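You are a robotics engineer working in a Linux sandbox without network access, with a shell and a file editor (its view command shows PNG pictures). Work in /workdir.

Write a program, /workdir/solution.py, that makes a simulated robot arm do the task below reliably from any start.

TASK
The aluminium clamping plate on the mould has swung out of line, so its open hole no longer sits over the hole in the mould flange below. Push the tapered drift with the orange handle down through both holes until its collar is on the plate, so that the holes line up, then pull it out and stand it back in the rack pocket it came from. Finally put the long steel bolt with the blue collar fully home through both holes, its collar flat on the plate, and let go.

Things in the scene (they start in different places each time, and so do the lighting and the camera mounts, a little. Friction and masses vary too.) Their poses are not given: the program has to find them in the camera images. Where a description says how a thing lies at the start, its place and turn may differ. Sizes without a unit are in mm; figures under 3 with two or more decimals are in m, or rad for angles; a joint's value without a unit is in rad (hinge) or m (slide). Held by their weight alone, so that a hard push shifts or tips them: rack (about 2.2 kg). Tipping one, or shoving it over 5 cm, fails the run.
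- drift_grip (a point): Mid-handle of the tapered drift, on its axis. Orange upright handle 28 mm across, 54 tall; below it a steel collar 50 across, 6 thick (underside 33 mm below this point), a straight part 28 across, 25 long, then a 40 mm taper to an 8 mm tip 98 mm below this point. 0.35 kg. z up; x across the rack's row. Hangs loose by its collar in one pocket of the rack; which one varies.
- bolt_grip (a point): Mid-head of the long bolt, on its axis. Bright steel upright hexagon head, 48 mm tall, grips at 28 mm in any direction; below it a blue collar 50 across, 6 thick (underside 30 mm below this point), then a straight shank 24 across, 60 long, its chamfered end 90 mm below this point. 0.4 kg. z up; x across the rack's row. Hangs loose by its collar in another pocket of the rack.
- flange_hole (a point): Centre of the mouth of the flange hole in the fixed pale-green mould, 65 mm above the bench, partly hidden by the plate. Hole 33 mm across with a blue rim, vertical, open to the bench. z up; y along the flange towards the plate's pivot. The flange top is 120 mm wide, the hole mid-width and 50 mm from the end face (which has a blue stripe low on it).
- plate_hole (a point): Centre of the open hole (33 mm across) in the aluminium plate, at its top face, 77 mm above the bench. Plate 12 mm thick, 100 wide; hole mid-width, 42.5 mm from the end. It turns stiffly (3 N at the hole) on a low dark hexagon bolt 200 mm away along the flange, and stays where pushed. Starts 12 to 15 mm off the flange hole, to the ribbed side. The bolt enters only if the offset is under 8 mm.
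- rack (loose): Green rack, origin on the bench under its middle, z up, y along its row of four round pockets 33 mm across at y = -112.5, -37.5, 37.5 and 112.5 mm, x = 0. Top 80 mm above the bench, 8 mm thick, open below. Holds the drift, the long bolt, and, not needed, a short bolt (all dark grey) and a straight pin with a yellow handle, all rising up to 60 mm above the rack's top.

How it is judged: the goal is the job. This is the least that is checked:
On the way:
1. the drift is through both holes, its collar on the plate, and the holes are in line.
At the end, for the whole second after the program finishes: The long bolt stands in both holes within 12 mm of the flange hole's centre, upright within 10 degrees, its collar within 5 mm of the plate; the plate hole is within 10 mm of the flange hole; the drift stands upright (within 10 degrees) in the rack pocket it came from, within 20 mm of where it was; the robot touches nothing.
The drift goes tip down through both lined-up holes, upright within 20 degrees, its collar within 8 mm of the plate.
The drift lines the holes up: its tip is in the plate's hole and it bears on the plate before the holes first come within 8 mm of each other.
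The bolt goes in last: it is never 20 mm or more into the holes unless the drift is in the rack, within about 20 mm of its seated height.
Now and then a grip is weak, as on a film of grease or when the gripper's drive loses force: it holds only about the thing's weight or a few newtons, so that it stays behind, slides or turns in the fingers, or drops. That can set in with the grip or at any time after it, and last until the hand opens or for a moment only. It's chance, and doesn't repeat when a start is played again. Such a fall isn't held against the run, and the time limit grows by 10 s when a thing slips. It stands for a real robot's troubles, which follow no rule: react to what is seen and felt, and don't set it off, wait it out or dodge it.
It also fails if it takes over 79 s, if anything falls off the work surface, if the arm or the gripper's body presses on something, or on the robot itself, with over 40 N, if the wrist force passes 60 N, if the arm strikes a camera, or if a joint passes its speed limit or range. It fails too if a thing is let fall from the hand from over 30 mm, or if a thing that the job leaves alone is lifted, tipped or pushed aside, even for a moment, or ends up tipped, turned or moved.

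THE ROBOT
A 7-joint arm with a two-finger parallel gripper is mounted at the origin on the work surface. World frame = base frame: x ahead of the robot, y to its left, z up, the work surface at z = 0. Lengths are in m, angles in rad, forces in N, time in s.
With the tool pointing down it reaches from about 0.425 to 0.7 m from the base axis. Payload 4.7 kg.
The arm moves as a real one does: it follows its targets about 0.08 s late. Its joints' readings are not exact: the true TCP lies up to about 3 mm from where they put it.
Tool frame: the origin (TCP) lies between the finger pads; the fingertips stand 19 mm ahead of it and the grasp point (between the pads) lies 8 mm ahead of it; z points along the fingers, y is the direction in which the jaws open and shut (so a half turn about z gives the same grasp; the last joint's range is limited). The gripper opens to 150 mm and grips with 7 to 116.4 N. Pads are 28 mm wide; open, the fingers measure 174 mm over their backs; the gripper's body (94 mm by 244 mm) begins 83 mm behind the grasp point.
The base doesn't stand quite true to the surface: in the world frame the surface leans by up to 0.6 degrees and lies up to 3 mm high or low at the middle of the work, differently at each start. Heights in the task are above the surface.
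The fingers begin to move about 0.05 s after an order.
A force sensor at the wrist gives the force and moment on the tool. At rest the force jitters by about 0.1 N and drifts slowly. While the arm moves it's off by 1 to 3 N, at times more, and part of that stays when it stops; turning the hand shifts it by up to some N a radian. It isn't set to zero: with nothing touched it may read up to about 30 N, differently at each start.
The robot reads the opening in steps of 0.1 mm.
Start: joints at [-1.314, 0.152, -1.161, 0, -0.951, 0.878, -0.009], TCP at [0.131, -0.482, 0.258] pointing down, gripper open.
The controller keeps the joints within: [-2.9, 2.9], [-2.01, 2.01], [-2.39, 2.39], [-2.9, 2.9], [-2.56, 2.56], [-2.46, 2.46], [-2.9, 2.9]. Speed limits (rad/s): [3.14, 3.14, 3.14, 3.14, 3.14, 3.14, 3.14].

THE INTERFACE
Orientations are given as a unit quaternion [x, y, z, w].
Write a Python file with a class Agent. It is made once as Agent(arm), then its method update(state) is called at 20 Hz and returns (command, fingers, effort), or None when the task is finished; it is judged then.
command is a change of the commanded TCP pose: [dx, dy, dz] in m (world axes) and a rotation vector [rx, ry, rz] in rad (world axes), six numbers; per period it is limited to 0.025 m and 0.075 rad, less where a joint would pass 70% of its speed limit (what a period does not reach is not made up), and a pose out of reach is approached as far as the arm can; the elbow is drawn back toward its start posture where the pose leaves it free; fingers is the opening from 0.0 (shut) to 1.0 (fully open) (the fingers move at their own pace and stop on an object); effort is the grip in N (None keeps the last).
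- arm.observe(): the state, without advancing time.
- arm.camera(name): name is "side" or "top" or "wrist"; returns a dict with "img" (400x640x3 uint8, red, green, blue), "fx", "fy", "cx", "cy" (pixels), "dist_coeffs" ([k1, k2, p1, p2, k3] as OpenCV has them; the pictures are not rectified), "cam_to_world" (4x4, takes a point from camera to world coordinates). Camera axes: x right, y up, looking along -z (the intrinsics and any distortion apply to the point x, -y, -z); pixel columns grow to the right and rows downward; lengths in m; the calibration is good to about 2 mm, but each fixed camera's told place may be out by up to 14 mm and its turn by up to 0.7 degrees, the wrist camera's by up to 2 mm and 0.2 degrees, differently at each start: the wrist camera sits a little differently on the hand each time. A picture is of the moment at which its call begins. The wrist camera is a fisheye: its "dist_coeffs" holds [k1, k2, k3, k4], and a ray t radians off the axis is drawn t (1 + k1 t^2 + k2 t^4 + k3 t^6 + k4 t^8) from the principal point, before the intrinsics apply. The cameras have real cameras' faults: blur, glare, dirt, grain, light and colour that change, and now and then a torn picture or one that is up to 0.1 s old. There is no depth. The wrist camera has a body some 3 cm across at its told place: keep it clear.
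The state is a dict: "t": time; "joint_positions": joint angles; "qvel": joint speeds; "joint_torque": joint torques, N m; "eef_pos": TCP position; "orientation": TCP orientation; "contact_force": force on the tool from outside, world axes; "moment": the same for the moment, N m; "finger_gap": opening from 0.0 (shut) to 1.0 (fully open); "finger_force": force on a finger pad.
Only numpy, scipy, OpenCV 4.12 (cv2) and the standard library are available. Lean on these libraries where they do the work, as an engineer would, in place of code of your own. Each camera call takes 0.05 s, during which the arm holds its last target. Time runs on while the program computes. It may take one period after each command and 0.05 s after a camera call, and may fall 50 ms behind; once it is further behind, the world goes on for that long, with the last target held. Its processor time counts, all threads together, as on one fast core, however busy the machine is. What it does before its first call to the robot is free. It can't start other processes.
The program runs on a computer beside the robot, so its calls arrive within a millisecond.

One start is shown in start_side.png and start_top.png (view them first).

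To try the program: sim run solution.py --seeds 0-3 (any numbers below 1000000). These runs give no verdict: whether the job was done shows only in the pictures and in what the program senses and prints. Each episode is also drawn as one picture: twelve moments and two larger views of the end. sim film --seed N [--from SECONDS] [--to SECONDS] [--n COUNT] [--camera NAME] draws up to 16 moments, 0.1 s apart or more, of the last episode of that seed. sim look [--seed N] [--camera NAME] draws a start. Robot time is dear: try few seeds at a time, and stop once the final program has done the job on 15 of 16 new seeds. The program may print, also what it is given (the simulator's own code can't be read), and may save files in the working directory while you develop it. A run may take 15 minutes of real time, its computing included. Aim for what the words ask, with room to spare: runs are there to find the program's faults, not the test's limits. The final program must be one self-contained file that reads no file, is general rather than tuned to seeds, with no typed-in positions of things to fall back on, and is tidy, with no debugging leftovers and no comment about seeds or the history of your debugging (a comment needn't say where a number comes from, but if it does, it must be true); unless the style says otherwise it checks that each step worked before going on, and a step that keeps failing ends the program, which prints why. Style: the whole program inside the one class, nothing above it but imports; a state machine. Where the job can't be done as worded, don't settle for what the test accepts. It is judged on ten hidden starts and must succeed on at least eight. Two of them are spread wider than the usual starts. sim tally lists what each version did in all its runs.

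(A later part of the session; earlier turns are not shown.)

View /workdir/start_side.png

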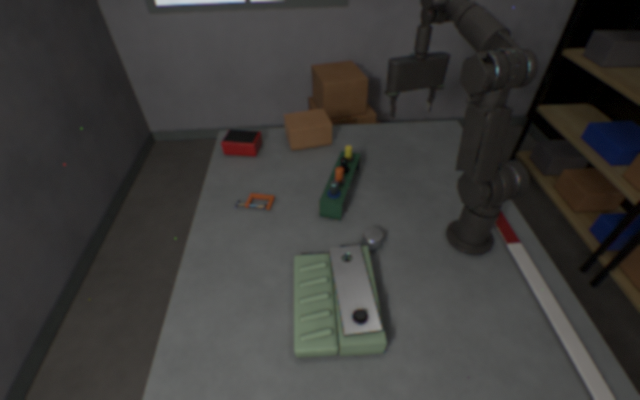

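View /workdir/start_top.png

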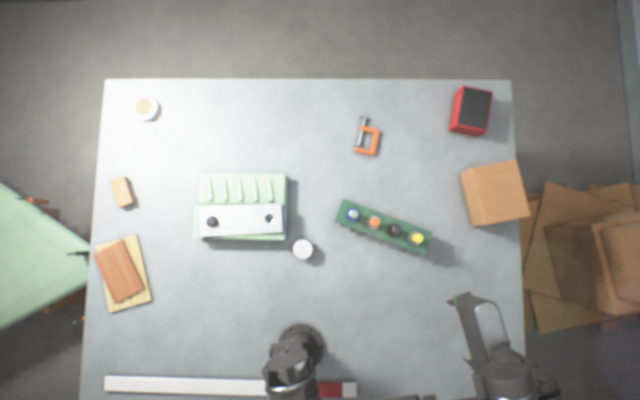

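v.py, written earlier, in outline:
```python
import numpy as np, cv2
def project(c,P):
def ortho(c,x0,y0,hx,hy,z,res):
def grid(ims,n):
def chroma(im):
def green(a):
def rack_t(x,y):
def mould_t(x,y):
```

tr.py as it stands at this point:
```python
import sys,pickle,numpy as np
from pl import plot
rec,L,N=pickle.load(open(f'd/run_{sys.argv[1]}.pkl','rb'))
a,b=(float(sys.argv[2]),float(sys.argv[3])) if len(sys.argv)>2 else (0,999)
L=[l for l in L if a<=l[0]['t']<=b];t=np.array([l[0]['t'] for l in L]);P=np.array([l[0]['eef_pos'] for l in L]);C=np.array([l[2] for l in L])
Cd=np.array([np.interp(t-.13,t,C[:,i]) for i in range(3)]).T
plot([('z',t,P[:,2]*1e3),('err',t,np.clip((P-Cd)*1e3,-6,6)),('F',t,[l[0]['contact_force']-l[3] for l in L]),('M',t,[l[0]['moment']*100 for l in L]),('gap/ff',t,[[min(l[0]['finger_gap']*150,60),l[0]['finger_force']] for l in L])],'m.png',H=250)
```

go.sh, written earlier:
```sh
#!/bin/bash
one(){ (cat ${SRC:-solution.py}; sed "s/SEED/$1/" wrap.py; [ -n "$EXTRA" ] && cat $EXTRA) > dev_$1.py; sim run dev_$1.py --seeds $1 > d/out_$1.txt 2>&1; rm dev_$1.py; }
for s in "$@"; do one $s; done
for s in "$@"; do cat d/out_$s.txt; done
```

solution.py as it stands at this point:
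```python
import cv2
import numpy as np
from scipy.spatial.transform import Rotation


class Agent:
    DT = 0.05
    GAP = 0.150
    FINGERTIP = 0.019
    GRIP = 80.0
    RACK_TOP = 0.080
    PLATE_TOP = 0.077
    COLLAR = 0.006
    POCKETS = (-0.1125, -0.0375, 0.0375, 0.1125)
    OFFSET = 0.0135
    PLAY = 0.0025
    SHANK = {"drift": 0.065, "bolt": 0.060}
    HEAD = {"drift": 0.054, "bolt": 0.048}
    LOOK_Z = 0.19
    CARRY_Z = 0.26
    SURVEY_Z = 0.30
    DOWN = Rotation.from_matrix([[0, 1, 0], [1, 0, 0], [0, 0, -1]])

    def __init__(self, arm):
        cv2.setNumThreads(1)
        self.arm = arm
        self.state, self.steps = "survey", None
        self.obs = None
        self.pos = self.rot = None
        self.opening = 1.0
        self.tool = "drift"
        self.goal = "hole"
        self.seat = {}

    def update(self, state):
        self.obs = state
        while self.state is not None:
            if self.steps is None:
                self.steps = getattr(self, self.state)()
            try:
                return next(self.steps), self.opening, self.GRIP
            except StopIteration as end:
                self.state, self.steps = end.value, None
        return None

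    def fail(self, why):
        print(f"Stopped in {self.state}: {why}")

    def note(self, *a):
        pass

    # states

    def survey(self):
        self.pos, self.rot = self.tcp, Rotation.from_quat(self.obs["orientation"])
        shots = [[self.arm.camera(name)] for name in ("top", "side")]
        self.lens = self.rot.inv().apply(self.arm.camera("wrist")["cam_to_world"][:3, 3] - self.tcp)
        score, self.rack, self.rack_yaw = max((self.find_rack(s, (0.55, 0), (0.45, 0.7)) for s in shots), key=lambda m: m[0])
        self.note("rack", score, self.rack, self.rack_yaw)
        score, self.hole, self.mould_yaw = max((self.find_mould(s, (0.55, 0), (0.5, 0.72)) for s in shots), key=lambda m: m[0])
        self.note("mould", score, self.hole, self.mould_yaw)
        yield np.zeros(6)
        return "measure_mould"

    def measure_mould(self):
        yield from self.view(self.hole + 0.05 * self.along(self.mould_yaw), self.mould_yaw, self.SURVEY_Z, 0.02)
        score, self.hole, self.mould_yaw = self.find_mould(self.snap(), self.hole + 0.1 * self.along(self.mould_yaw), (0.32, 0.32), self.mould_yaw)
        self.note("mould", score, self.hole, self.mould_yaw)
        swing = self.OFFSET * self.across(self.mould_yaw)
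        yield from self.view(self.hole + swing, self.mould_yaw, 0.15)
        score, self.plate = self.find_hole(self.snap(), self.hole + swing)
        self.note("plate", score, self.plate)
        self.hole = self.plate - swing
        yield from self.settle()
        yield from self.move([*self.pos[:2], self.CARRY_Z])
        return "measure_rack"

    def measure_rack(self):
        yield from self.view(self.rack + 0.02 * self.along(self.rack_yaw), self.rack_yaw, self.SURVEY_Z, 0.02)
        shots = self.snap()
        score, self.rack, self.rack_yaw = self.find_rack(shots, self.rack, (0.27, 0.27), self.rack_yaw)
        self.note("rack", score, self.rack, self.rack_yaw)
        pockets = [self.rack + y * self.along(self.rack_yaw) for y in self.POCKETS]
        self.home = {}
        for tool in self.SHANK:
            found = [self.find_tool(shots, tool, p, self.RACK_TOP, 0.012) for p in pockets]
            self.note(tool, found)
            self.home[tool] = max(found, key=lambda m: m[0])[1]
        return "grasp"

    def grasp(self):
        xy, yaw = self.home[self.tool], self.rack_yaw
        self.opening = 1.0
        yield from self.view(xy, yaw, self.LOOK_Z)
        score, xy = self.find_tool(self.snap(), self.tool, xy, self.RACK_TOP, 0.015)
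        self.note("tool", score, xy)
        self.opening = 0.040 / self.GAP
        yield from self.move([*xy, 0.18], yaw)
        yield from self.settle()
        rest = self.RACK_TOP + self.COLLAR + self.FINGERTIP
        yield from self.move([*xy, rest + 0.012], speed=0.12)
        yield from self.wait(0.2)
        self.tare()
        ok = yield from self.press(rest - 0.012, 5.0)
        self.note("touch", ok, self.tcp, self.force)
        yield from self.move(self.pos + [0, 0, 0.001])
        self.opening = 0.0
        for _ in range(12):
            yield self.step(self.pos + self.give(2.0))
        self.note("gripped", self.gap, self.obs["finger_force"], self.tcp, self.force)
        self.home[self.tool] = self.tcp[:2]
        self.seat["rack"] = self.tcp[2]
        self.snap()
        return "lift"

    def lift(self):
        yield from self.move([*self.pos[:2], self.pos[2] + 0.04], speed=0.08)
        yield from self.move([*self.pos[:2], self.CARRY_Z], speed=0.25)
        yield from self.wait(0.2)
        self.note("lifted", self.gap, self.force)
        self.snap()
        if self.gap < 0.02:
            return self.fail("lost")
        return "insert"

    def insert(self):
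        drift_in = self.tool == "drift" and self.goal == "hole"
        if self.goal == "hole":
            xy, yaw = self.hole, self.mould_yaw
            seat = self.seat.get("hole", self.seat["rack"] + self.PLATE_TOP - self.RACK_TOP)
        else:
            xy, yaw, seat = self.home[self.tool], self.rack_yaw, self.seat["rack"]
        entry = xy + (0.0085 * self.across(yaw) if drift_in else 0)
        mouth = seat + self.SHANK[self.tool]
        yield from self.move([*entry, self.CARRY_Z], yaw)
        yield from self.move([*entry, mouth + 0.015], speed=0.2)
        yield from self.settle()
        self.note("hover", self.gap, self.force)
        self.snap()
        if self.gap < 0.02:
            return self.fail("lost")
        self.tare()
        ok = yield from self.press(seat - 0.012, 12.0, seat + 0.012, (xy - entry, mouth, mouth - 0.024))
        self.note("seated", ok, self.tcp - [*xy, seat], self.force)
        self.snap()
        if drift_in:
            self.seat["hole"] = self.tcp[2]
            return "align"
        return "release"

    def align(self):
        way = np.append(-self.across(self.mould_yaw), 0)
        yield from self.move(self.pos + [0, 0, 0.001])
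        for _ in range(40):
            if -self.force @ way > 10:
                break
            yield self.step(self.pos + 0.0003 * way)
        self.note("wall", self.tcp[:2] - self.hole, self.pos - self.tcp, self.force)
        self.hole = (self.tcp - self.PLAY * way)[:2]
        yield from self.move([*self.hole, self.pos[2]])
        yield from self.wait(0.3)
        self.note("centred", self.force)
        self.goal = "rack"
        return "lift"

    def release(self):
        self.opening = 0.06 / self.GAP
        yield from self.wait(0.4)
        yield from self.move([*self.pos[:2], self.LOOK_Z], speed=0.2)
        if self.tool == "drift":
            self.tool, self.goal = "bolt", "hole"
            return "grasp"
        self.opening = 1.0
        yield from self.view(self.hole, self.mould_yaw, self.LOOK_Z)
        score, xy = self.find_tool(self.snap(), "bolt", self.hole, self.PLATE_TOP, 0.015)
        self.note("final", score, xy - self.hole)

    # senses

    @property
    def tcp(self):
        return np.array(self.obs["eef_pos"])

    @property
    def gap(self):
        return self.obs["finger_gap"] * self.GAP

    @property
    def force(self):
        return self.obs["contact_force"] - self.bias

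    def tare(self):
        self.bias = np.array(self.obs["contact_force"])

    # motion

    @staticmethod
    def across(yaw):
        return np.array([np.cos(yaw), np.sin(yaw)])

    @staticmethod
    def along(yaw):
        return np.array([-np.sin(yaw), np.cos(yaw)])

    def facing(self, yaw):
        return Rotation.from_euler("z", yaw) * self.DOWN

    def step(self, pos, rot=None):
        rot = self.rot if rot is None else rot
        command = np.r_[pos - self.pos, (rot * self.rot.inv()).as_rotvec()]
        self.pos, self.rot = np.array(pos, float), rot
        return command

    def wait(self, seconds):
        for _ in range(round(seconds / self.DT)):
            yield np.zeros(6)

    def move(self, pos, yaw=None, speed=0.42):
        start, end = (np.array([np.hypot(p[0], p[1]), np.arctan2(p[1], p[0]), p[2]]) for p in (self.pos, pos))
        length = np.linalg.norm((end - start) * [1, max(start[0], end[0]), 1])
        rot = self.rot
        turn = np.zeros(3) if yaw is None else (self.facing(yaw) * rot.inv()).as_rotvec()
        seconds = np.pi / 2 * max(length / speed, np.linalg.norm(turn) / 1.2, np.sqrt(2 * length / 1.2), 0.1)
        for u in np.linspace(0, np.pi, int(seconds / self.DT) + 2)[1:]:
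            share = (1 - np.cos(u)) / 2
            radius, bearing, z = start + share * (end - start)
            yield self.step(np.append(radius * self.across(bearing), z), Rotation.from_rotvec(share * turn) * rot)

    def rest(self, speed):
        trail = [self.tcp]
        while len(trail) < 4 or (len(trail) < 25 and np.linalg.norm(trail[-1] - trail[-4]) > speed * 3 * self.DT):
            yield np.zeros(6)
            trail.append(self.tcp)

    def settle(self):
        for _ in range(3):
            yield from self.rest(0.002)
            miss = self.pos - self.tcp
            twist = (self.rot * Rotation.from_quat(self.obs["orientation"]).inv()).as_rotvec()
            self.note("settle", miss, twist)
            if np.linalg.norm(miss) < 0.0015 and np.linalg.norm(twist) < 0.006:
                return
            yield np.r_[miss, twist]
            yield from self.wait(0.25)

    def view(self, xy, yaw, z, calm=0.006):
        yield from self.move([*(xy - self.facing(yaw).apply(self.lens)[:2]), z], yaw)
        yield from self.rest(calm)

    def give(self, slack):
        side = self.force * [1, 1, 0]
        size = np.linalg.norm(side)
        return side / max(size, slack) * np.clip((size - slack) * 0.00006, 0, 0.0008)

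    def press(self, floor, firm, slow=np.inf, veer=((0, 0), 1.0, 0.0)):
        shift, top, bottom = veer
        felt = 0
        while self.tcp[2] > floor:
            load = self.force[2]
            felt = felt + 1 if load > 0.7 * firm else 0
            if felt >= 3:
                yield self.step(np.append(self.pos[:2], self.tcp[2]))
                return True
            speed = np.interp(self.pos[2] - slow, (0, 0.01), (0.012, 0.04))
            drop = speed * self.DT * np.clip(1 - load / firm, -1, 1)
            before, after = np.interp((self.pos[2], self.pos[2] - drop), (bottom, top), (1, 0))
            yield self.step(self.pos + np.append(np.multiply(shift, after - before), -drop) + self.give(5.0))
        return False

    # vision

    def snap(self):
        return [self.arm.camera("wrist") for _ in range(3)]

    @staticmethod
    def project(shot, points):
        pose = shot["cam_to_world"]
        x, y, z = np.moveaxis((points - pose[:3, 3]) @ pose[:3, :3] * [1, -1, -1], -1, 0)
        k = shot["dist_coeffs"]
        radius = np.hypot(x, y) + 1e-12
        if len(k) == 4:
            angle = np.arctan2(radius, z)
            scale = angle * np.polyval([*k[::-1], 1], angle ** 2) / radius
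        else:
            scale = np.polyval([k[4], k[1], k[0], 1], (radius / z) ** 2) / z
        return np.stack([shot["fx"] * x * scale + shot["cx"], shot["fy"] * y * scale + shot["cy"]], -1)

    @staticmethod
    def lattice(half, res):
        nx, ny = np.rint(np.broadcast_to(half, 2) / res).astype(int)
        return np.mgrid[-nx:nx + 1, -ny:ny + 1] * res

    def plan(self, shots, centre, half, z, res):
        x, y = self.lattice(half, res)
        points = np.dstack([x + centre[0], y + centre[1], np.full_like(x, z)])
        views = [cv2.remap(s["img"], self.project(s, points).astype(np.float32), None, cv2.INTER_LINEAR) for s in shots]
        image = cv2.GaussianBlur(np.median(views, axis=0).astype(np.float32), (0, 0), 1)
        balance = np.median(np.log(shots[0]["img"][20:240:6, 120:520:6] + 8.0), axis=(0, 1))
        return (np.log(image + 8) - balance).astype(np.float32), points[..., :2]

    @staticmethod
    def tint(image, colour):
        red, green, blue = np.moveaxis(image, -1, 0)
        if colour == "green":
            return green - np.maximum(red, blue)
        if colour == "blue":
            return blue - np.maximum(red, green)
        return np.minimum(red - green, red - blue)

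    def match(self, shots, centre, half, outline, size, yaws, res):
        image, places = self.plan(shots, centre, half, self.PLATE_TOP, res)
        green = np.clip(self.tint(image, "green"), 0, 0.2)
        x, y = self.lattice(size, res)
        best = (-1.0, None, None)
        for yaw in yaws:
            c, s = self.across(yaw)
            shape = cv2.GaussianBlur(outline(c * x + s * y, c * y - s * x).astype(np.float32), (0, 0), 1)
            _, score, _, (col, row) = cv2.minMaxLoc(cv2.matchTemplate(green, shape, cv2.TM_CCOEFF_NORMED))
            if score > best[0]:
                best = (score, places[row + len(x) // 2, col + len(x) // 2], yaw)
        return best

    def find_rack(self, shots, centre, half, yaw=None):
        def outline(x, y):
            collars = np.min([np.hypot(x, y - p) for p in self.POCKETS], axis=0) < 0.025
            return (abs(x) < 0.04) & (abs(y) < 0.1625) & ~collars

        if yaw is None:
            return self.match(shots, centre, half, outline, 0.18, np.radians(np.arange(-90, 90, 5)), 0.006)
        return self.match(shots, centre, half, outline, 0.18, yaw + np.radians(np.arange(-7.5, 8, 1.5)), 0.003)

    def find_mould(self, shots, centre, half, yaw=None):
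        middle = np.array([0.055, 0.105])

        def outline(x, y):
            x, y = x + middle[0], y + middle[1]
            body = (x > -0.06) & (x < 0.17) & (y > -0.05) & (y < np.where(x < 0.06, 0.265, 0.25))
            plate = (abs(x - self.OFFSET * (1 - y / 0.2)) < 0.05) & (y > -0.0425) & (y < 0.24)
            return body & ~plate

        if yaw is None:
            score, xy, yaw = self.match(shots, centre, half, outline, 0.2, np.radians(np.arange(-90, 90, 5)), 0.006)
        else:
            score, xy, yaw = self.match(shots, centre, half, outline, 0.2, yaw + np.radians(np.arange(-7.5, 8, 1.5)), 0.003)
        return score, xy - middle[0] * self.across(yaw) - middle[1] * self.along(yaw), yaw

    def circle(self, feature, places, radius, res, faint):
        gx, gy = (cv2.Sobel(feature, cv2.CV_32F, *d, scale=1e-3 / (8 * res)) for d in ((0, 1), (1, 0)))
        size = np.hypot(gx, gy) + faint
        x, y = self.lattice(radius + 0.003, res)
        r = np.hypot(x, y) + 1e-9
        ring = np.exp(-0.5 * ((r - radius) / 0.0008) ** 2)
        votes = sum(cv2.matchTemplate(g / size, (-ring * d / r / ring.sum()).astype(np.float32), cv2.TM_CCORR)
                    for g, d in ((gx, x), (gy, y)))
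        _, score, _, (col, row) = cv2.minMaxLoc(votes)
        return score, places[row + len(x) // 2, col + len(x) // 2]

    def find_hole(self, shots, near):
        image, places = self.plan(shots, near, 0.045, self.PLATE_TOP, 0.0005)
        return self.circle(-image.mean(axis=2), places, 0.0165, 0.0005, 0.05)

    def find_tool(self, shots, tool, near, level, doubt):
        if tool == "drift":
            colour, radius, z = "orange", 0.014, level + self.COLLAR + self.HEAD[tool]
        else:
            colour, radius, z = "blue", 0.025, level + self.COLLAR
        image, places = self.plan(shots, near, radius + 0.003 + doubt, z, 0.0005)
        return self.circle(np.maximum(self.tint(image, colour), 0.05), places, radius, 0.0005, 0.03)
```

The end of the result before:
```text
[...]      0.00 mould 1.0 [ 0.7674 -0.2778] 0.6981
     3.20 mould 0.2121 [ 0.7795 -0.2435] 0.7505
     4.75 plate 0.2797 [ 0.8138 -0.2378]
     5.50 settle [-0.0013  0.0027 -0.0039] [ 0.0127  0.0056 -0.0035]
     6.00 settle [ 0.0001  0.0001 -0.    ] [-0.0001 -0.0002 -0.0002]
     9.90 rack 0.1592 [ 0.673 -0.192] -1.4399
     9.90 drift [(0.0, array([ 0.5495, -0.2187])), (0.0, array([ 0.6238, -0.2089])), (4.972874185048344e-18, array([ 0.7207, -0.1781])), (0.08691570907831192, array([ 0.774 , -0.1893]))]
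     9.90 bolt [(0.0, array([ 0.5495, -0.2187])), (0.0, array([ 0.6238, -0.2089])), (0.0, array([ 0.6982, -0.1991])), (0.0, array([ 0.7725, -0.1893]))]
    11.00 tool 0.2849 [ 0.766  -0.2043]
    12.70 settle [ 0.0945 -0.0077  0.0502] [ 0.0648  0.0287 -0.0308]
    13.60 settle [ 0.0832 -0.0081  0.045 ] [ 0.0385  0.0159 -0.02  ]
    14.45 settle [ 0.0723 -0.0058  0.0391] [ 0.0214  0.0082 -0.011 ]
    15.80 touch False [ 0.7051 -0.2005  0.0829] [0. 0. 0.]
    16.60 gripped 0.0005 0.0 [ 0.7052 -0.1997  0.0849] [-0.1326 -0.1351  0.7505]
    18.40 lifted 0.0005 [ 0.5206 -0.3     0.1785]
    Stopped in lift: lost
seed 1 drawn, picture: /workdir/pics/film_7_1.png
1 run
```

```bash
cd /workdir; python3 - <<'E'
s=open('solution.py').read()
s=s.replace("""        green = np.clip(self.tint(image, "green"), 0, 0.2)
""","""        green = np.clip(self.tint(image, "green"), -0.02, 0.2)
        green[::2] += 0.02  # fine stripes keep the correlation from rating a blank patch highly
""")
open('solution.py','w').write(s)
E
for s in 9 11 18 5 3 12; do sim look --seed $s --camera side; done
cat > t1.py <<'E'
from solution import *
import pickle,time
from v import grid
np.set_printoptions(precision=4,suppress=True,linewidth=170)
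A=Agent(None)
P=pickle.load(open('d/p0_0.pkl','rb'))
for n,ids in (('top',list(range(1,7))+list(range(8,26))),('side',range(26,32))):
  c=P[n]
  for i in ids:
    c['img']=cv2.imread(f'pics/look_{i}.png')[...,::-1].copy();t=time.process_time()
    print(n,i,np.hstack(A.find_rack([c],(.55,0),(.45,.7))),np.hstack(A.find_mould([c],(.55,0),(.5,.72))),round(time.process_time()-t,2))
for k in range(3):
    rec,log=pickle.load(open(f'd/p1_{k}.pkl','rb'));_,rk,m=rec[2];S=lambda i:[rec[i][1],rec[i+1][1]]
    print('side',np.hstack(A.find_mould([rec[1][1]],(.55,0),(.5,.72))))
    t=time.process_time();sc,r,y=A.find_rack(S(3),rk[1:3],.27,rk[3]);print(sc,r,y,time.process_time()-t)
    for tool in A.SHANK:
        for i in (3,5): print(tool,[np.hstack(A.find_tool(S(i),tool,r+p*A.along(y),.08,.012)) for p in A.POCKETS])
    if k!=1:
        t=time.process_time();sc,h,y=A.find_mould(S(7),m[1:3]+[0,.1],.32,m[3]);print(sc,h,y,time.process_time()-t)
        for i in (7,9,11): print(A.find_hole(S(i),h+.0135*A.across(y)),h+.0135*A.across(y))
cv2.imwrite('m.png',grid([cv2.imread(f'pics/look_{i}.png') for i in range(26,32)],3))
E
python3 t1.py
```

View /workdir/m.png

```text
picture: /workdir/pics/look_26.png
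picture: /workdir/pics/look_27.png
picture: /workdir/pics/look_28.png
picture: /workdir/pics/look_29.png
picture: /workdir/pics/look_30.png
picture: /workdir/pics/look_31.png
top 1 [ 0.8936  0.472  -0.312  -0.0873] [0.9321 0.6201 0.2443 0.2618] 0.15
top 2 [ 0.9219  0.49   -0.174  -0.2618] [ 0.9425  0.6137  0.1528 -0.2618] 0.04
top 3 [ 0.9354  0.43   -0.168   0.    ] [0.8383 0.465  0.201  0.    ] 0.04
top 4 [ 0.8987  0.604  -0.228   0.    ] [ 0.9642  0.5777  0.0928 -0.2618] 0.04
top 5 [ 0.9157  0.538  -0.252  -0.6109] [ 0.7598  0.6276  0.2001 -0.1745] 0.04
top 6 [ 0.8705  0.556  -0.072  -0.0873] [ 0.9134  0.6301  0.2662 -0.0873] 0.04
top 8 [ 0.9053  0.406  -0.222  -0.3491] [ 0.9613  0.6456  0.1101 -0.1745] 0.04
top 9 [ 0.934   0.526  -0.15    0.2618] [0.9394 0.6484 0.1486 0.0873] 0.04
top 10 [ 0.8105  0.43   -0.054   0.0873] [ 0.5722  0.3304 -0.1694  0.0873] 0.04
top 11 [ 0.9097  0.43   -0.306  -0.2618] [ 0.9387  0.5957  0.1948 -0.2618] 0.04
top 12 [ 0.7164  0.556  -0.252  -0.6109] [ 0.4766  0.3984 -0.2551 -0.6981] 0.04
top 13 [ 0.9226  0.394  -0.192  -0.3491] [ 0.8908  0.4836  0.1521 -0.1745] 0.04
top 14 [ 0.8908  0.526  -0.216  -0.6981] [ 0.8828  0.6396  0.2061 -0.1745] 0.04
top 15 [ 0.8698  0.592  -0.276   0.2618] [0.8761 0.6581 0.097  0.1745] 0.04
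top 16 [ 0.8466  0.454  -0.318  -0.6981] [ 0.8399  0.5477  0.1888 -0.2618] 0.04
top 17 [ 0.879   0.532  -0.288  -0.1745] [ 0.7944  0.5821  0.1822 -0.0873] 0.04
top 18 [ 0.8854  0.514  -0.228  -0.0873] [ 0.932   0.6301  0.1222 -0.0873] 0.04
top 19 [ 0.9147  0.598  -0.132  -0.1745] [ 0.6397  0.4776 -0.1599 -0.1745] 0.04
top 20 [ 0.8873  0.52   -0.186   0.2618] [ 0.9264  0.6197  0.2128 -0.2618] 0.04
top 21 [ 0.8987  0.556  -0.162   0.1745] [0.9165 0.597  0.129  0.    ] 0.04
top 22 [ 0.9182  0.478  -0.222  -0.6109] [ 0.9243  0.5957  0.1648 -0.2618] 0.04
top 23 [ 0.8755  0.478  -0.282  -0.2618] [0.9466 0.5464 0.1786 0.0873] 0.04
top 24 [ 0.9114  0.454  -0.174  -0.0873] [ 0.8812  0.5837  0.2308 -0.2618] 0.04
top 25 [ 0.9018  0.55   -0.294  -0.6109] [ 0.9042  0.4501  0.2362 -0.0873] 0.04
side 26 [0.6003 0.724  0.198  0.2618] [0.8616 0.6401 0.073  0.1745] 0.04
side 27 [ 0.5305  0.586   0.228  -0.0873] [ 0.7261  0.4656  0.1401 -0.1745] 0.04
side 28 [ 0.7123  0.574  -0.126  -0.1745] [ 0.551   0.4517 -0.1352 -0.2618] 0.04
side 29 [ 0.6265  0.532  -0.234  -0.6109] [ 0.5219  0.4044 -0.2071 -0.6981] 0.04
side 30 [ 0.7128  0.43   -0.066   0.    ] [0.9146 0.4684 0.2506 0.0873] 0.04
side 31 [ 0.7427  0.418  -0.168  -0.3491] [ 0.9141  0.4836  0.1461 -0.1745] 0.04
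side [0.9182 0.6261 0.2443 0.2618]
0.8852208256721497 [ 0.484 -0.33 ] -0.11344640137963141 0.022891556999999896
drift [array([ 0.6438,  0.4738, -0.4383]), array([ 0.    ,  0.4678, -0.3793]), array([ 0.    ,  0.4762, -0.3047]), array([ 0.0012,  0.4912, -0.2187])]
drift [array([ 0.0944,  0.4763, -0.4298]), array([ 0.    ,  0.4848, -0.3568]), array([ 0.    ,  0.4762, -0.3047]), array([ 0.0384,  0.5087, -0.2162])]
bolt [array([ 0.    ,  0.4593, -0.4538]), array([ 0.0092,  0.4798, -0.3753]), array([ 0.5979,  0.4892, -0.2927]), array([ 0.    ,  0.4847, -0.2302])]
bolt [array([ 0.    ,  0.4593, -0.4538]), array([ 0.0647,  0.4763, -0.3683]), array([ 0.6309,  0.4887, -0.2922]), array([ 0.    ,  0.4847, -0.2302])]
0.82468581199646 [0.6361 0.234 ] 0.28797932657906433 0.024511938999999927
(0.7233583927154541, array([0.6516, 0.2364])) [0.6491 0.2379]
(0.7543178796768188, array([0.6511, 0.2359])) [0.6491 0.2379]
(0.7634180784225464, array([0.6511, 0.2334])) [0.6491 0.2379]
side [ 0.8087  0.4656  0.1521 -0.1745]
0.8145864009857178 [ 0.574 -0.249] -0.6370451769779303 0.021132845999999983
drift [array([ 0.    ,  0.4951, -0.3514]), array([ 0.    ,  0.5397, -0.2911]), array([ 0.7449,  0.5948, -0.2209]), array([ 0.0558,  0.6294, -0.1686])]
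drift [array([ 0.    ,  0.4951, -0.3514]), array([ 0.    ,  0.5397, -0.2911]), array([ 0.752 ,  0.5948, -0.2209]), array([ 0.0839,  0.6304, -0.1706])]
bolt [array([ 0.1113,  0.5026, -0.3374]), array([ 0.6816,  0.5512, -0.2796]), array([ 0.    ,  0.6028, -0.2224]), array([ 0.    ,  0.6289, -0.1706])]
bolt [array([ 0.0955,  0.5036, -0.3384]), array([ 0.5005,  0.5512, -0.2791]), array([ 0.    ,  0.5893, -0.2109]), array([ 0.0019,  0.6289, -0.1541])]
side [ 0.5265  0.4341 -0.2657  0.2618]
0.8662050366401672 [ 0.541 -0.174] 0.28797932657906433 0.02115578600000001
drift [array([ 0.    ,  0.561 , -0.2939]), array([ 0.2565,  0.5502, -0.209 ]), array([ 0.7362,  0.5283, -0.139 ]), array([ 0.    ,  0.518 , -0.0691])]
drift [array([ 0.    ,  0.561 , -0.2939]), array([ 0.2303,  0.5497, -0.207 ]), array([ 0.7351,  0.5288, -0.138 ]), array([ 0.0162,  0.5085, -0.0541])]
bolt [array([ 0.3401,  0.572 , -0.2824]), array([ 0.    ,  0.5397, -0.222 ]), array([ 0.    ,  0.5183, -0.15  ]), array([ 0.    ,  0.497 , -0.0781])]
bolt [array([ 0.3511,  0.572 , -0.2809]), array([ 0.    ,  0.5397, -0.222 ]), array([ 0.    ,  0.5183, -0.15  ]), array([ 0.    ,  0.497 , -0.0781])]
0.7135316133499146 [0.6491 0.1171] 0.17453292519943295 0.021847607000000213
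(0.6367998719215393, array([0.6639, 0.1244])) [0.6624 0.1194]
(0.6739684343338013, array([0.6634, 0.1234])) [0.6624 0.1194]
(0.6391841769218445, array([0.6639, 0.1229])) [0.6624 0.1194]
```

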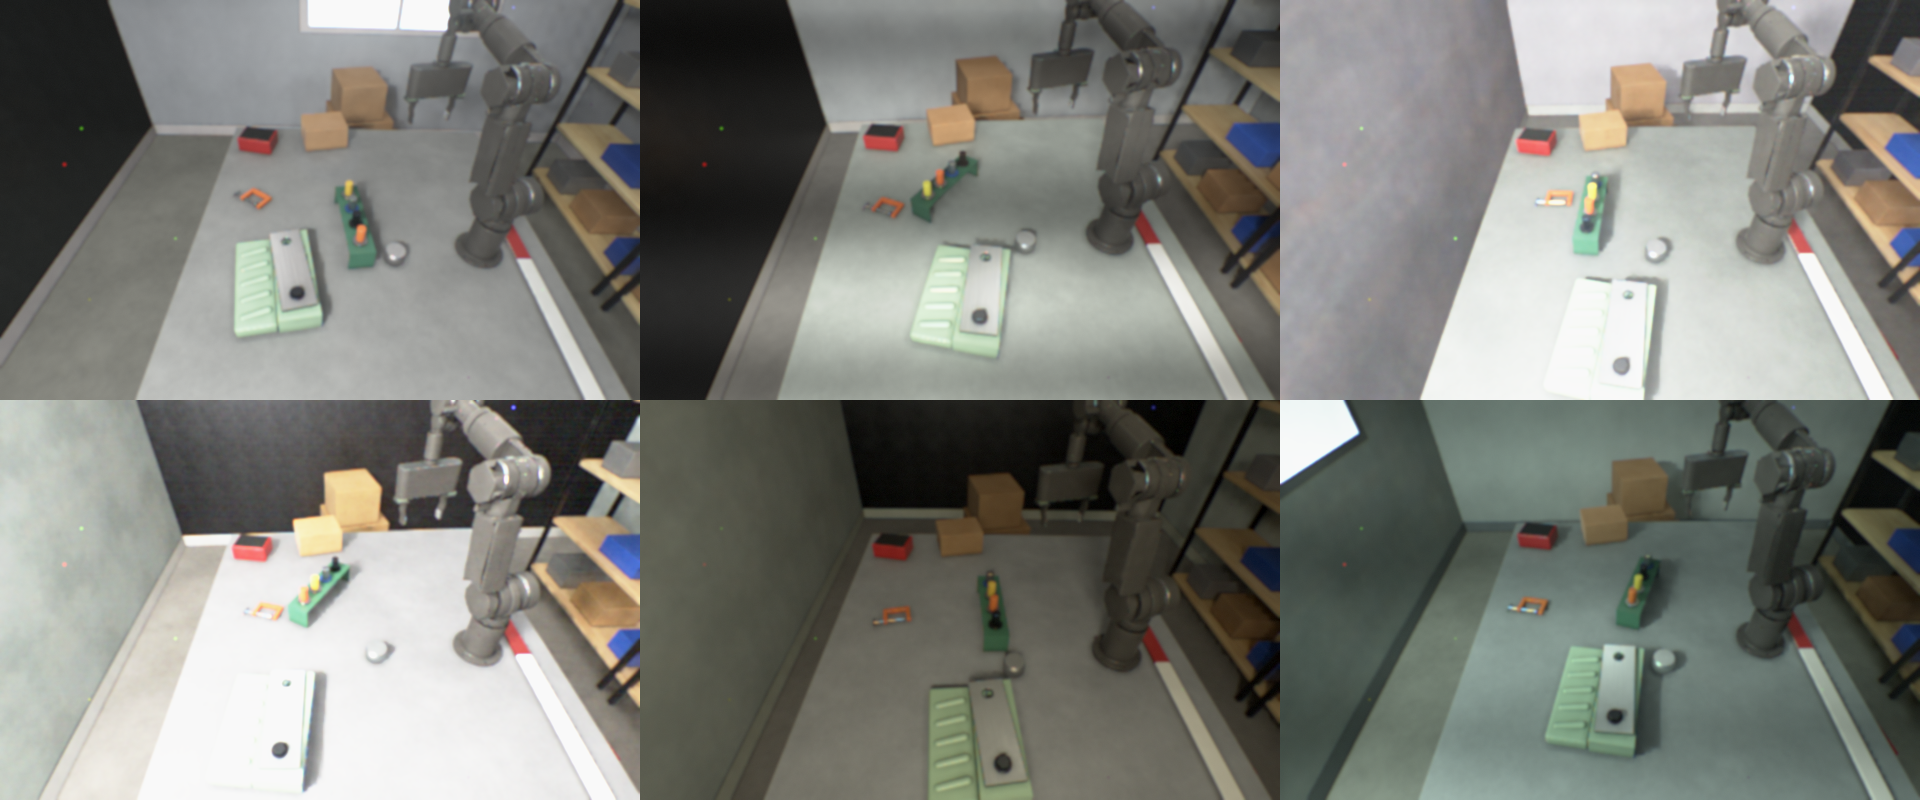

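```bash
cd /workdir; python3 - <<'E'
s=open('solution.py').read()
a=s.index("    def match(self");b=s.index("    def circle(self")
s=s[:a]+'''    def match(self, green, outline, size, yaw, res):
        x, y = self.lattice(size, res)
        c, s = self.across(yaw)
        shape = cv2.GaussianBlur(outline(c * x + s * y, c * y - s * x).astype(np.float32), (0, 0), 1)
        green = np.pad(np.clip(green, -0.02, 0.2), len(x) // 2)
        green[::2] += 0.02  # fine stripes keep the correlation from rating a blank patch highly
        return cv2.matchTemplate(green, shape, cv2.TM_CCOEFF_NORMED)

    @staticmethod
    def best(scores, places, yaws):
        turn, row, col = np.unravel_index(np.argmax(scores), np.shape(scores))
        return scores[turn][row, col], places[row, col], yaws[turn]

    @staticmethod
    def search(yaw):
        if yaw is None:
            return np.radians(np.arange(-90, 90, 4)), 0.006
        return yaw + np.radians(np.arange(-9, 10, 1.5)), 0.003

    def find_rack(self, shots, centre, half, yaw=None):
        def outline(x, y):
            collars = np.min([np.hypot(x, y - p) for p in self.POCKETS], axis=0) < 0.025
            return (abs(x) < 0.04) & (abs(y) < 0.1625) & ~collars

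        yaws, res = self.search(yaw)
        image, places = self.plan(shots, centre, half, self.RACK_TOP, res)
        green = self.tint(image, "green")
        return self.best([self.match(green, outline, 0.18, a, res) for a in yaws], places, yaws)

    def find_mould(self, shots, centre, half, yaw=None):
        middle = np.array([0.055, 0.105])

        def outline(x, y):
            x, y = x + middle[0], y + middle[1]
            body = (x > -0.06) & (x < 0.17) & (y > -0.05) & (y < np.where(x < 0.06, 0.265, 0.25))
            plate = (abs(x - self.OFFSET * (1 - y / 0.2)) < 0.05) & (y > -0.0425) & (y < 0.24)
            return body & ~plate

        yaws, res = self.search(yaw)
        image, places = self.plan(shots, centre, half, self.PLATE_TOP, res)
        beside = places - self.rack
        free = (abs(beside @ self.across(self.rack_yaw)) > 0.065) | (abs(beside @ self.along(self.rack_yaw)) > 0.18)
        green = self.tint(image, "green") * free
        light = image.mean(axis=2)
        ring = (abs(np.hypot(*self.lattice(0.036, res)) - 0.03) < res / 2).astype(np.uint8)
        dark = np.maximum(cv2.erode(light, ring) - cv2.GaussianBlur(light, (0, 0), 0.004 / res), 0) * free
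        dark = cv2.dilate(dark / (dark + 0.1), np.ones((3, 3)))
        scores = []
        for a in yaws:
            hole, pivot = (ndimage.shift(dark, (middle - spot) @ [self.across(a), self.along(a)] / res, order=0)
                           for spot in ((self.OFFSET, 0), (0, 0.2)))
            scores.append((self.match(green, outline, 0.2, a, res) + np.sqrt(hole * pivot)) / 2)
        score, xy, yaw = self.best(scores, places, yaws)
        return score, xy - middle @ [self.across(yaw), self.along(yaw)], yaw

'''+s[b:]
s=s.replace("from scipy.spatial","from scipy import ndimage\nfrom scipy.spatial")
s=s.replace("self.view(self.hole + 0.05 * self.along(self.mould_yaw),","self.view(self.hole + 0.09 * self.along(self.mould_yaw) - 0.02 * self.across(self.mould_yaw),")
s=s.replace("self.view(self.rack + 0.02 * self.along(self.rack_yaw),","self.view(self.rack + 0.02 * self.along(self.rack_yaw) - 0.02 * self.across(self.rack_yaw),")
s=s.replace("(0.32, 0.32)","0.24").replace("(0.27, 0.27)","0.22")
open('solution.py','w').write(s)
t=open('t1.py').read()
t=t.replace("t=time.process_time()\n    print(n,i,np.hstack(A.find_rack([c],(.55,0),(.45,.7)))","t=time.process_time();r=A.find_rack([c],(.55,0),(.35,.6));_,A.rack,A.rack_yaw=r\n    print(n,i,np.hstack(r)").replace("(.5,.72)","(.4,.62)").replace("S=lambda","A.rack=rk[1:3];A.rack_yaw=rk[3];S=lambda").replace("        for i in (3,5): print","        for i in (): print").replace(".32,m[3]",".24,m[3]")
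open('t1.py','w').write(t)
E
sed -i 's/(0.45, 0.7)/(0.35, 0.6)/; s/(0.5, 0.72)/(0.4, 0.62)/' solution.py; python3 t1.py
```

```text
top 1 [ 0.8983  0.472  -0.312  -0.1047] [0.8809 0.618  0.2448 0.2443] 0.18
top 2 [ 0.9277  0.49   -0.174  -0.2443] [ 0.895   0.6152  0.1514 -0.2443] 0.09
top 3 [ 0.9206  0.43   -0.168  -0.0349] [ 0.8123  0.4614  0.203  -0.0349] 0.09
top 4 [ 0.9116  0.604  -0.228  -0.0349] [ 0.9079  0.5792  0.0914 -0.2443] 0.09
top 5 [ 0.9215  0.538  -0.252  -0.5934] [ 0.7742  0.6343  0.2013 -0.1047] 0.09
top 6 [ 0.8863  0.556  -0.072  -0.1047] [ 0.8778  0.6283  0.2673 -0.1047] 0.1
top 8 [ 0.9045  0.406  -0.222  -0.384 ] [ 0.9095  0.6456  0.1101 -0.1745] 0.09
top 9 [ 0.9397  0.526  -0.15    0.2443] [0.9097 0.6503 0.1478 0.1047] 0.09
top 10 [ 0.8235  0.43   -0.06    0.1047] [0.5222 0.6401 0.049  0.1745] 0.1
top 11 [ 0.908   0.43   -0.3    -0.2443] [ 0.8977  0.5972  0.1934 -0.2443] 0.09
top 12 [ 0.7248  0.556  -0.252  -0.6632] [ 0.2332  0.2767 -0.0052 -0.9425] 0.09
top 13 [ 0.9196  0.394  -0.192  -0.384 ] [ 0.8753  0.4836  0.1521 -0.1745] 0.09
top 14 [ 0.8927  0.52   -0.216  -0.6632] [ 0.8572  0.6396  0.2061 -0.1745] 0.09
top 15 [ 0.8638  0.592  -0.276   0.2443] [0.8563 0.6581 0.097  0.1745] 0.1
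top 16 [ 0.8625  0.454  -0.318  -0.6632] [ 0.8453  0.5432  0.1871 -0.3142] 0.09
top 17 [ 0.8813  0.532  -0.288  -0.1745] [ 0.8176  0.5874  0.179  -0.0349] 0.09
top 18 [ 0.9011  0.514  -0.228  -0.1047] [ 0.8942  0.6283  0.1233 -0.1047] 0.09
top 19 [ 0.9172  0.598  -0.132  -0.1745] [ 0.633   0.4832  0.2294 -0.2443] 0.09
top 20 [ 0.8959  0.52   -0.186   0.3142] [ 0.887   0.6212  0.2174 -0.2443] 0.09
top 21 [ 0.9007  0.55   -0.156   0.1745] [ 0.8873  0.5934  0.131  -0.0349] 0.09
top 22 [ 0.9185  0.478  -0.222  -0.6632] [ 0.8835  0.5972  0.1634 -0.2443] 0.09
top 23 [ 0.8886  0.478  -0.282  -0.2443] [0.8916 0.5483 0.1778 0.1047] 0.09
top 24 [ 0.9     0.454  -0.174  -0.1047] [ 0.8475  0.5852  0.2354 -0.2443] 0.09
top 25 [ 0.9061  0.55   -0.294  -0.5934] [ 0.8955  0.4554  0.233  -0.0349] 0.09
side 26 [0.599  0.724  0.198  0.2443] [0.5138 0.6383 0.0458 0.1047] 0.09
side 27 [ 0.5304  0.586   0.234  -0.1047] [ 0.4767  0.4592  0.1214 -0.2443] 0.1
side 28 [ 0.7147  0.574  -0.12   -0.1745] [ 0.3841  0.4592  0.2474 -0.2443] 0.09
side 29 [ 0.6303  0.532  -0.234  -0.5934] [ 0.3718  0.6283  0.2013 -0.1047] 0.09
side 30 [ 0.6973  0.43   -0.066  -0.0349] [0.8284 0.4703 0.2438 0.1047] 0.09
side 31 [ 0.7613  0.418  -0.162  -0.3142] [ 0.8567  0.4836  0.1221 -0.1745] 0.09
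side [0.8654 0.6321 0.2371 0.3142]
0.89416444 [ 0.484 -0.33 ] -0.11344640137963141 0.02827060200000009
0.73002446 [0.6363 0.2432] 0.10471975511965975 0.02737371100000008
(0.723019540309906, array([0.6518, 0.2366])) [0.6498 0.2446]
(0.7544399499893188, array([0.6508, 0.2361])) [0.6498 0.2446]
(0.7632930278778076, array([0.6513, 0.2336])) [0.6498 0.2446]
side [ 0.7519  0.4596  0.1281 -0.1745]
0.8223831 [ 0.574 -0.249] -0.6370451769779303 0.027101870999999278
side [0.4522 0.6461 0.103  0.1745]
0.8715782 [ 0.541 -0.174] 0.28797932657906433 0.027236650999999945
0.35676575 [0.6491 0.1171] 0.17453292519943295 0.026515259999999152
(0.6367998719215393, array([0.6639, 0.1244])) [0.6624 0.1194]
(0.6739684343338013, array([0.6634, 0.1234])) [0.6624 0.1194]
(0.6391841769218445, array([0.6639, 0.1229])) [0.6624 0.1194]
```

```bash
cd /workdir; python3 - <<'E'
s=open('solution.py').read()
a=s.index("        score, self.hole, self.mould_yaw = max(");b=s.index("        self.hole = self.plate - swing")
s=s[:a]+'''        (score, xy, yaw), s = max(((self.find_mould(s, (0.55, 0), (0.4, 0.62)), s) for s in shots), key=lambda m: m[0][0])
        self.note("mould", score, xy, yaw)
        score, self.hole, self.mould_yaw = self.find_mould(s, xy + 0.1 * self.along(yaw), 0.24, yaw)
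        self.note("mould", score, self.hole, self.mould_yaw)
        yield np.zeros(6)
        return "measure_mould"

    def measure_mould(self):
        swing = self.OFFSET * self.across(self.mould_yaw)
        yield from self.view(self.hole + swing + 0.02 * self.along(self.mould_yaw) - 0.01 * self.across(self.mould_yaw), self.mould_yaw, 0.24, 0.02)
        score, self.plate = self.find_hole(self.snap(), self.hole + swing, 0.05)
        self.note("plate", score, self.plate)
        yield from self.view(self.plate, self.mould_yaw, 0.15)
        yield from self.settle()
        score, self.plate = self.find_hole(self.snap(), self.plate, 0.012)
        self.note("plate", score, self.plate)
'''+s[b:]
s=s.replace("""        yield from self.settle()
        yield from self.move([*self.pos[:2], self.CARRY_Z])
""","""        yield from self.move([*self.pos[:2], 0.2])
""")
s=s.replace("def find_hole(self, shots, near):","def find_hole(self, shots, near, doubt):").replace("near, 0.045, self.PLATE_TOP","near, 0.02 + doubt, self.PLATE_TOP")
s=s.replace("""        yield from self.move([*(xy - self.facing(yaw).apply(self.lens)[:2]), z], yaw)
""","""        xy = xy - self.facing(yaw).apply(self.lens)[:2]
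        radius = np.linalg.norm(xy)
        yield from self.move([*xy * np.clip(radius, 0.41, 0.69) / radius, z], yaw)
""")
open('solution.py','w').write(s)
E
./go.sh 1; python3 tr.py 1
```

View /workdir/m.png

```text
seed 1: ran (61.93 s, 0.18 s of it while the program computed)
  peaks (forces smoothed over 0.04 s; joint_speed as a share of its limit): {'wrist_N': 14.76, 'joint_speed': 0.22}
  printed:
     0.00 rack 0.89829713 [ 0.472 -0.312] -0.1047
     0.00 mould 0.8808827 [0.618  0.2448] 0.2443
     0.00 mould 0.885492 [0.6229 0.244 ] 0.2705
     5.08 plate 0.7376 [0.6514 0.2356]
     7.28 settle [-0.0012  0.0027 -0.0032] [ 0.0152 -0.0015 -0.004 ]
     8.08 settle [-0.0001 -0.0005 -0.0004] [-0.0011  0.0003 -0.0003]
     8.08 plate 0.7653 [0.6514 0.2346]
    11.38 rack 0.9195112 [ 0.484 -0.33 ] -0.1047
    11.38 drift [(0.6421236991882324, array([ 0.4727, -0.4379])), (0.0, array([ 0.4681, -0.3793])), (0.0, array([ 0.4759, -0.3047])), (0.00014988303883001208, array([ 0.4868, -0.2301]))]
    11.38 bolt [(0.0, array([ 0.4602, -0.4539])), (0.011196277104318142, array([ 0.4841, -0.3733])), (0.5526903867721558, array([ 0.4894, -0.2927])), (0.0, array([ 0.4838, -0.2301]))]
    12.78 tool 0.7385 [ 0.4727 -0.4419]
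    14.73 settle [ 0.0012  0.0013 -0.0004] [-0.0012  0.0012  0.0031]
    16.03 settle [ 0.0003  0.0007 -0.0005] [ 0.0009 -0.      0.0009]
    18.53 touch True [ 0.474  -0.4402  0.1037] [ 0.3601 -0.0566  6.5103]
    19.33 gripped 0.027 80.6498 [ 0.4738 -0.44    0.1037] [ 0.7645 -0.02    6.256 ]
    21.23 lifted 0.027 [-0.3836  0.1558 -4.1712]
    25.38 settle [-0.0014 -0.002  -0.0005] [-0.0003  0.0001 -0.0034]
    26.13 settle [0.0008 0.0002 0.0005] [ 0.0002 -0.0014 -0.0001]
    26.13 hover 0.027 [ 0.4012  0.2286 -3.0249]
    29.93 seated True [-0.0003 -0.0003 -0.0018] [ 0.2502  1.3211 10.1865]
    32.28 wall [-0.0045 -0.0013] [-0.0071 -0.0019  0.0007] [ 5.2747  2.266  13.4864]
    32.83 centred [ 0.7577  1.6217 16.6416]
    34.63 lifted 0.027 [-0.4561 -0.2874  0.0031]
    38.53 settle [0.0006 0.0006 0.0002] [ 0.0007 -0.0003  0.0008]
    38.53 hover 0.027 [ 0.0921 -0.0579  0.3955]
    41.93 seated True [ 0.0001 -0.0002  0.    ] [-4.1065  2.0668 11.0708]
    44.53 tool 0.6602 [ 0.4889 -0.2922]
    45.93 settle [-0.0005 -0.0006  0.0003] [ 0.0008 -0.0002 -0.0019]
    48.38 touch True [ 0.4889 -0.2924  0.1036] [ 0.0509 -0.0041  6.5346]
    49.18 gripped 0.027 80.3865 [ 0.4901 -0.2941  0.1037] [ 0.8339 -0.1301  7.0662]
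    51.08 lifted 0.027 [ 0.0509  0.1609 -5.1043]
    55.03 settle [0.0001 0.0003 0.0002] [ 0.0004 -0.0001  0.0001]
    55.03 hover 0.027 [ 0.3582  0.0685 -4.3825]
    58.38 seated True [ 0.0008 -0.0001  0.0001] [-2.1591 -0.4726 11.3484]
    60.48 final 0.6413 [-0.002  -0.0005]
seed 1 drawn, picture: /workdir/pics/film_8_1.png
1 run
```

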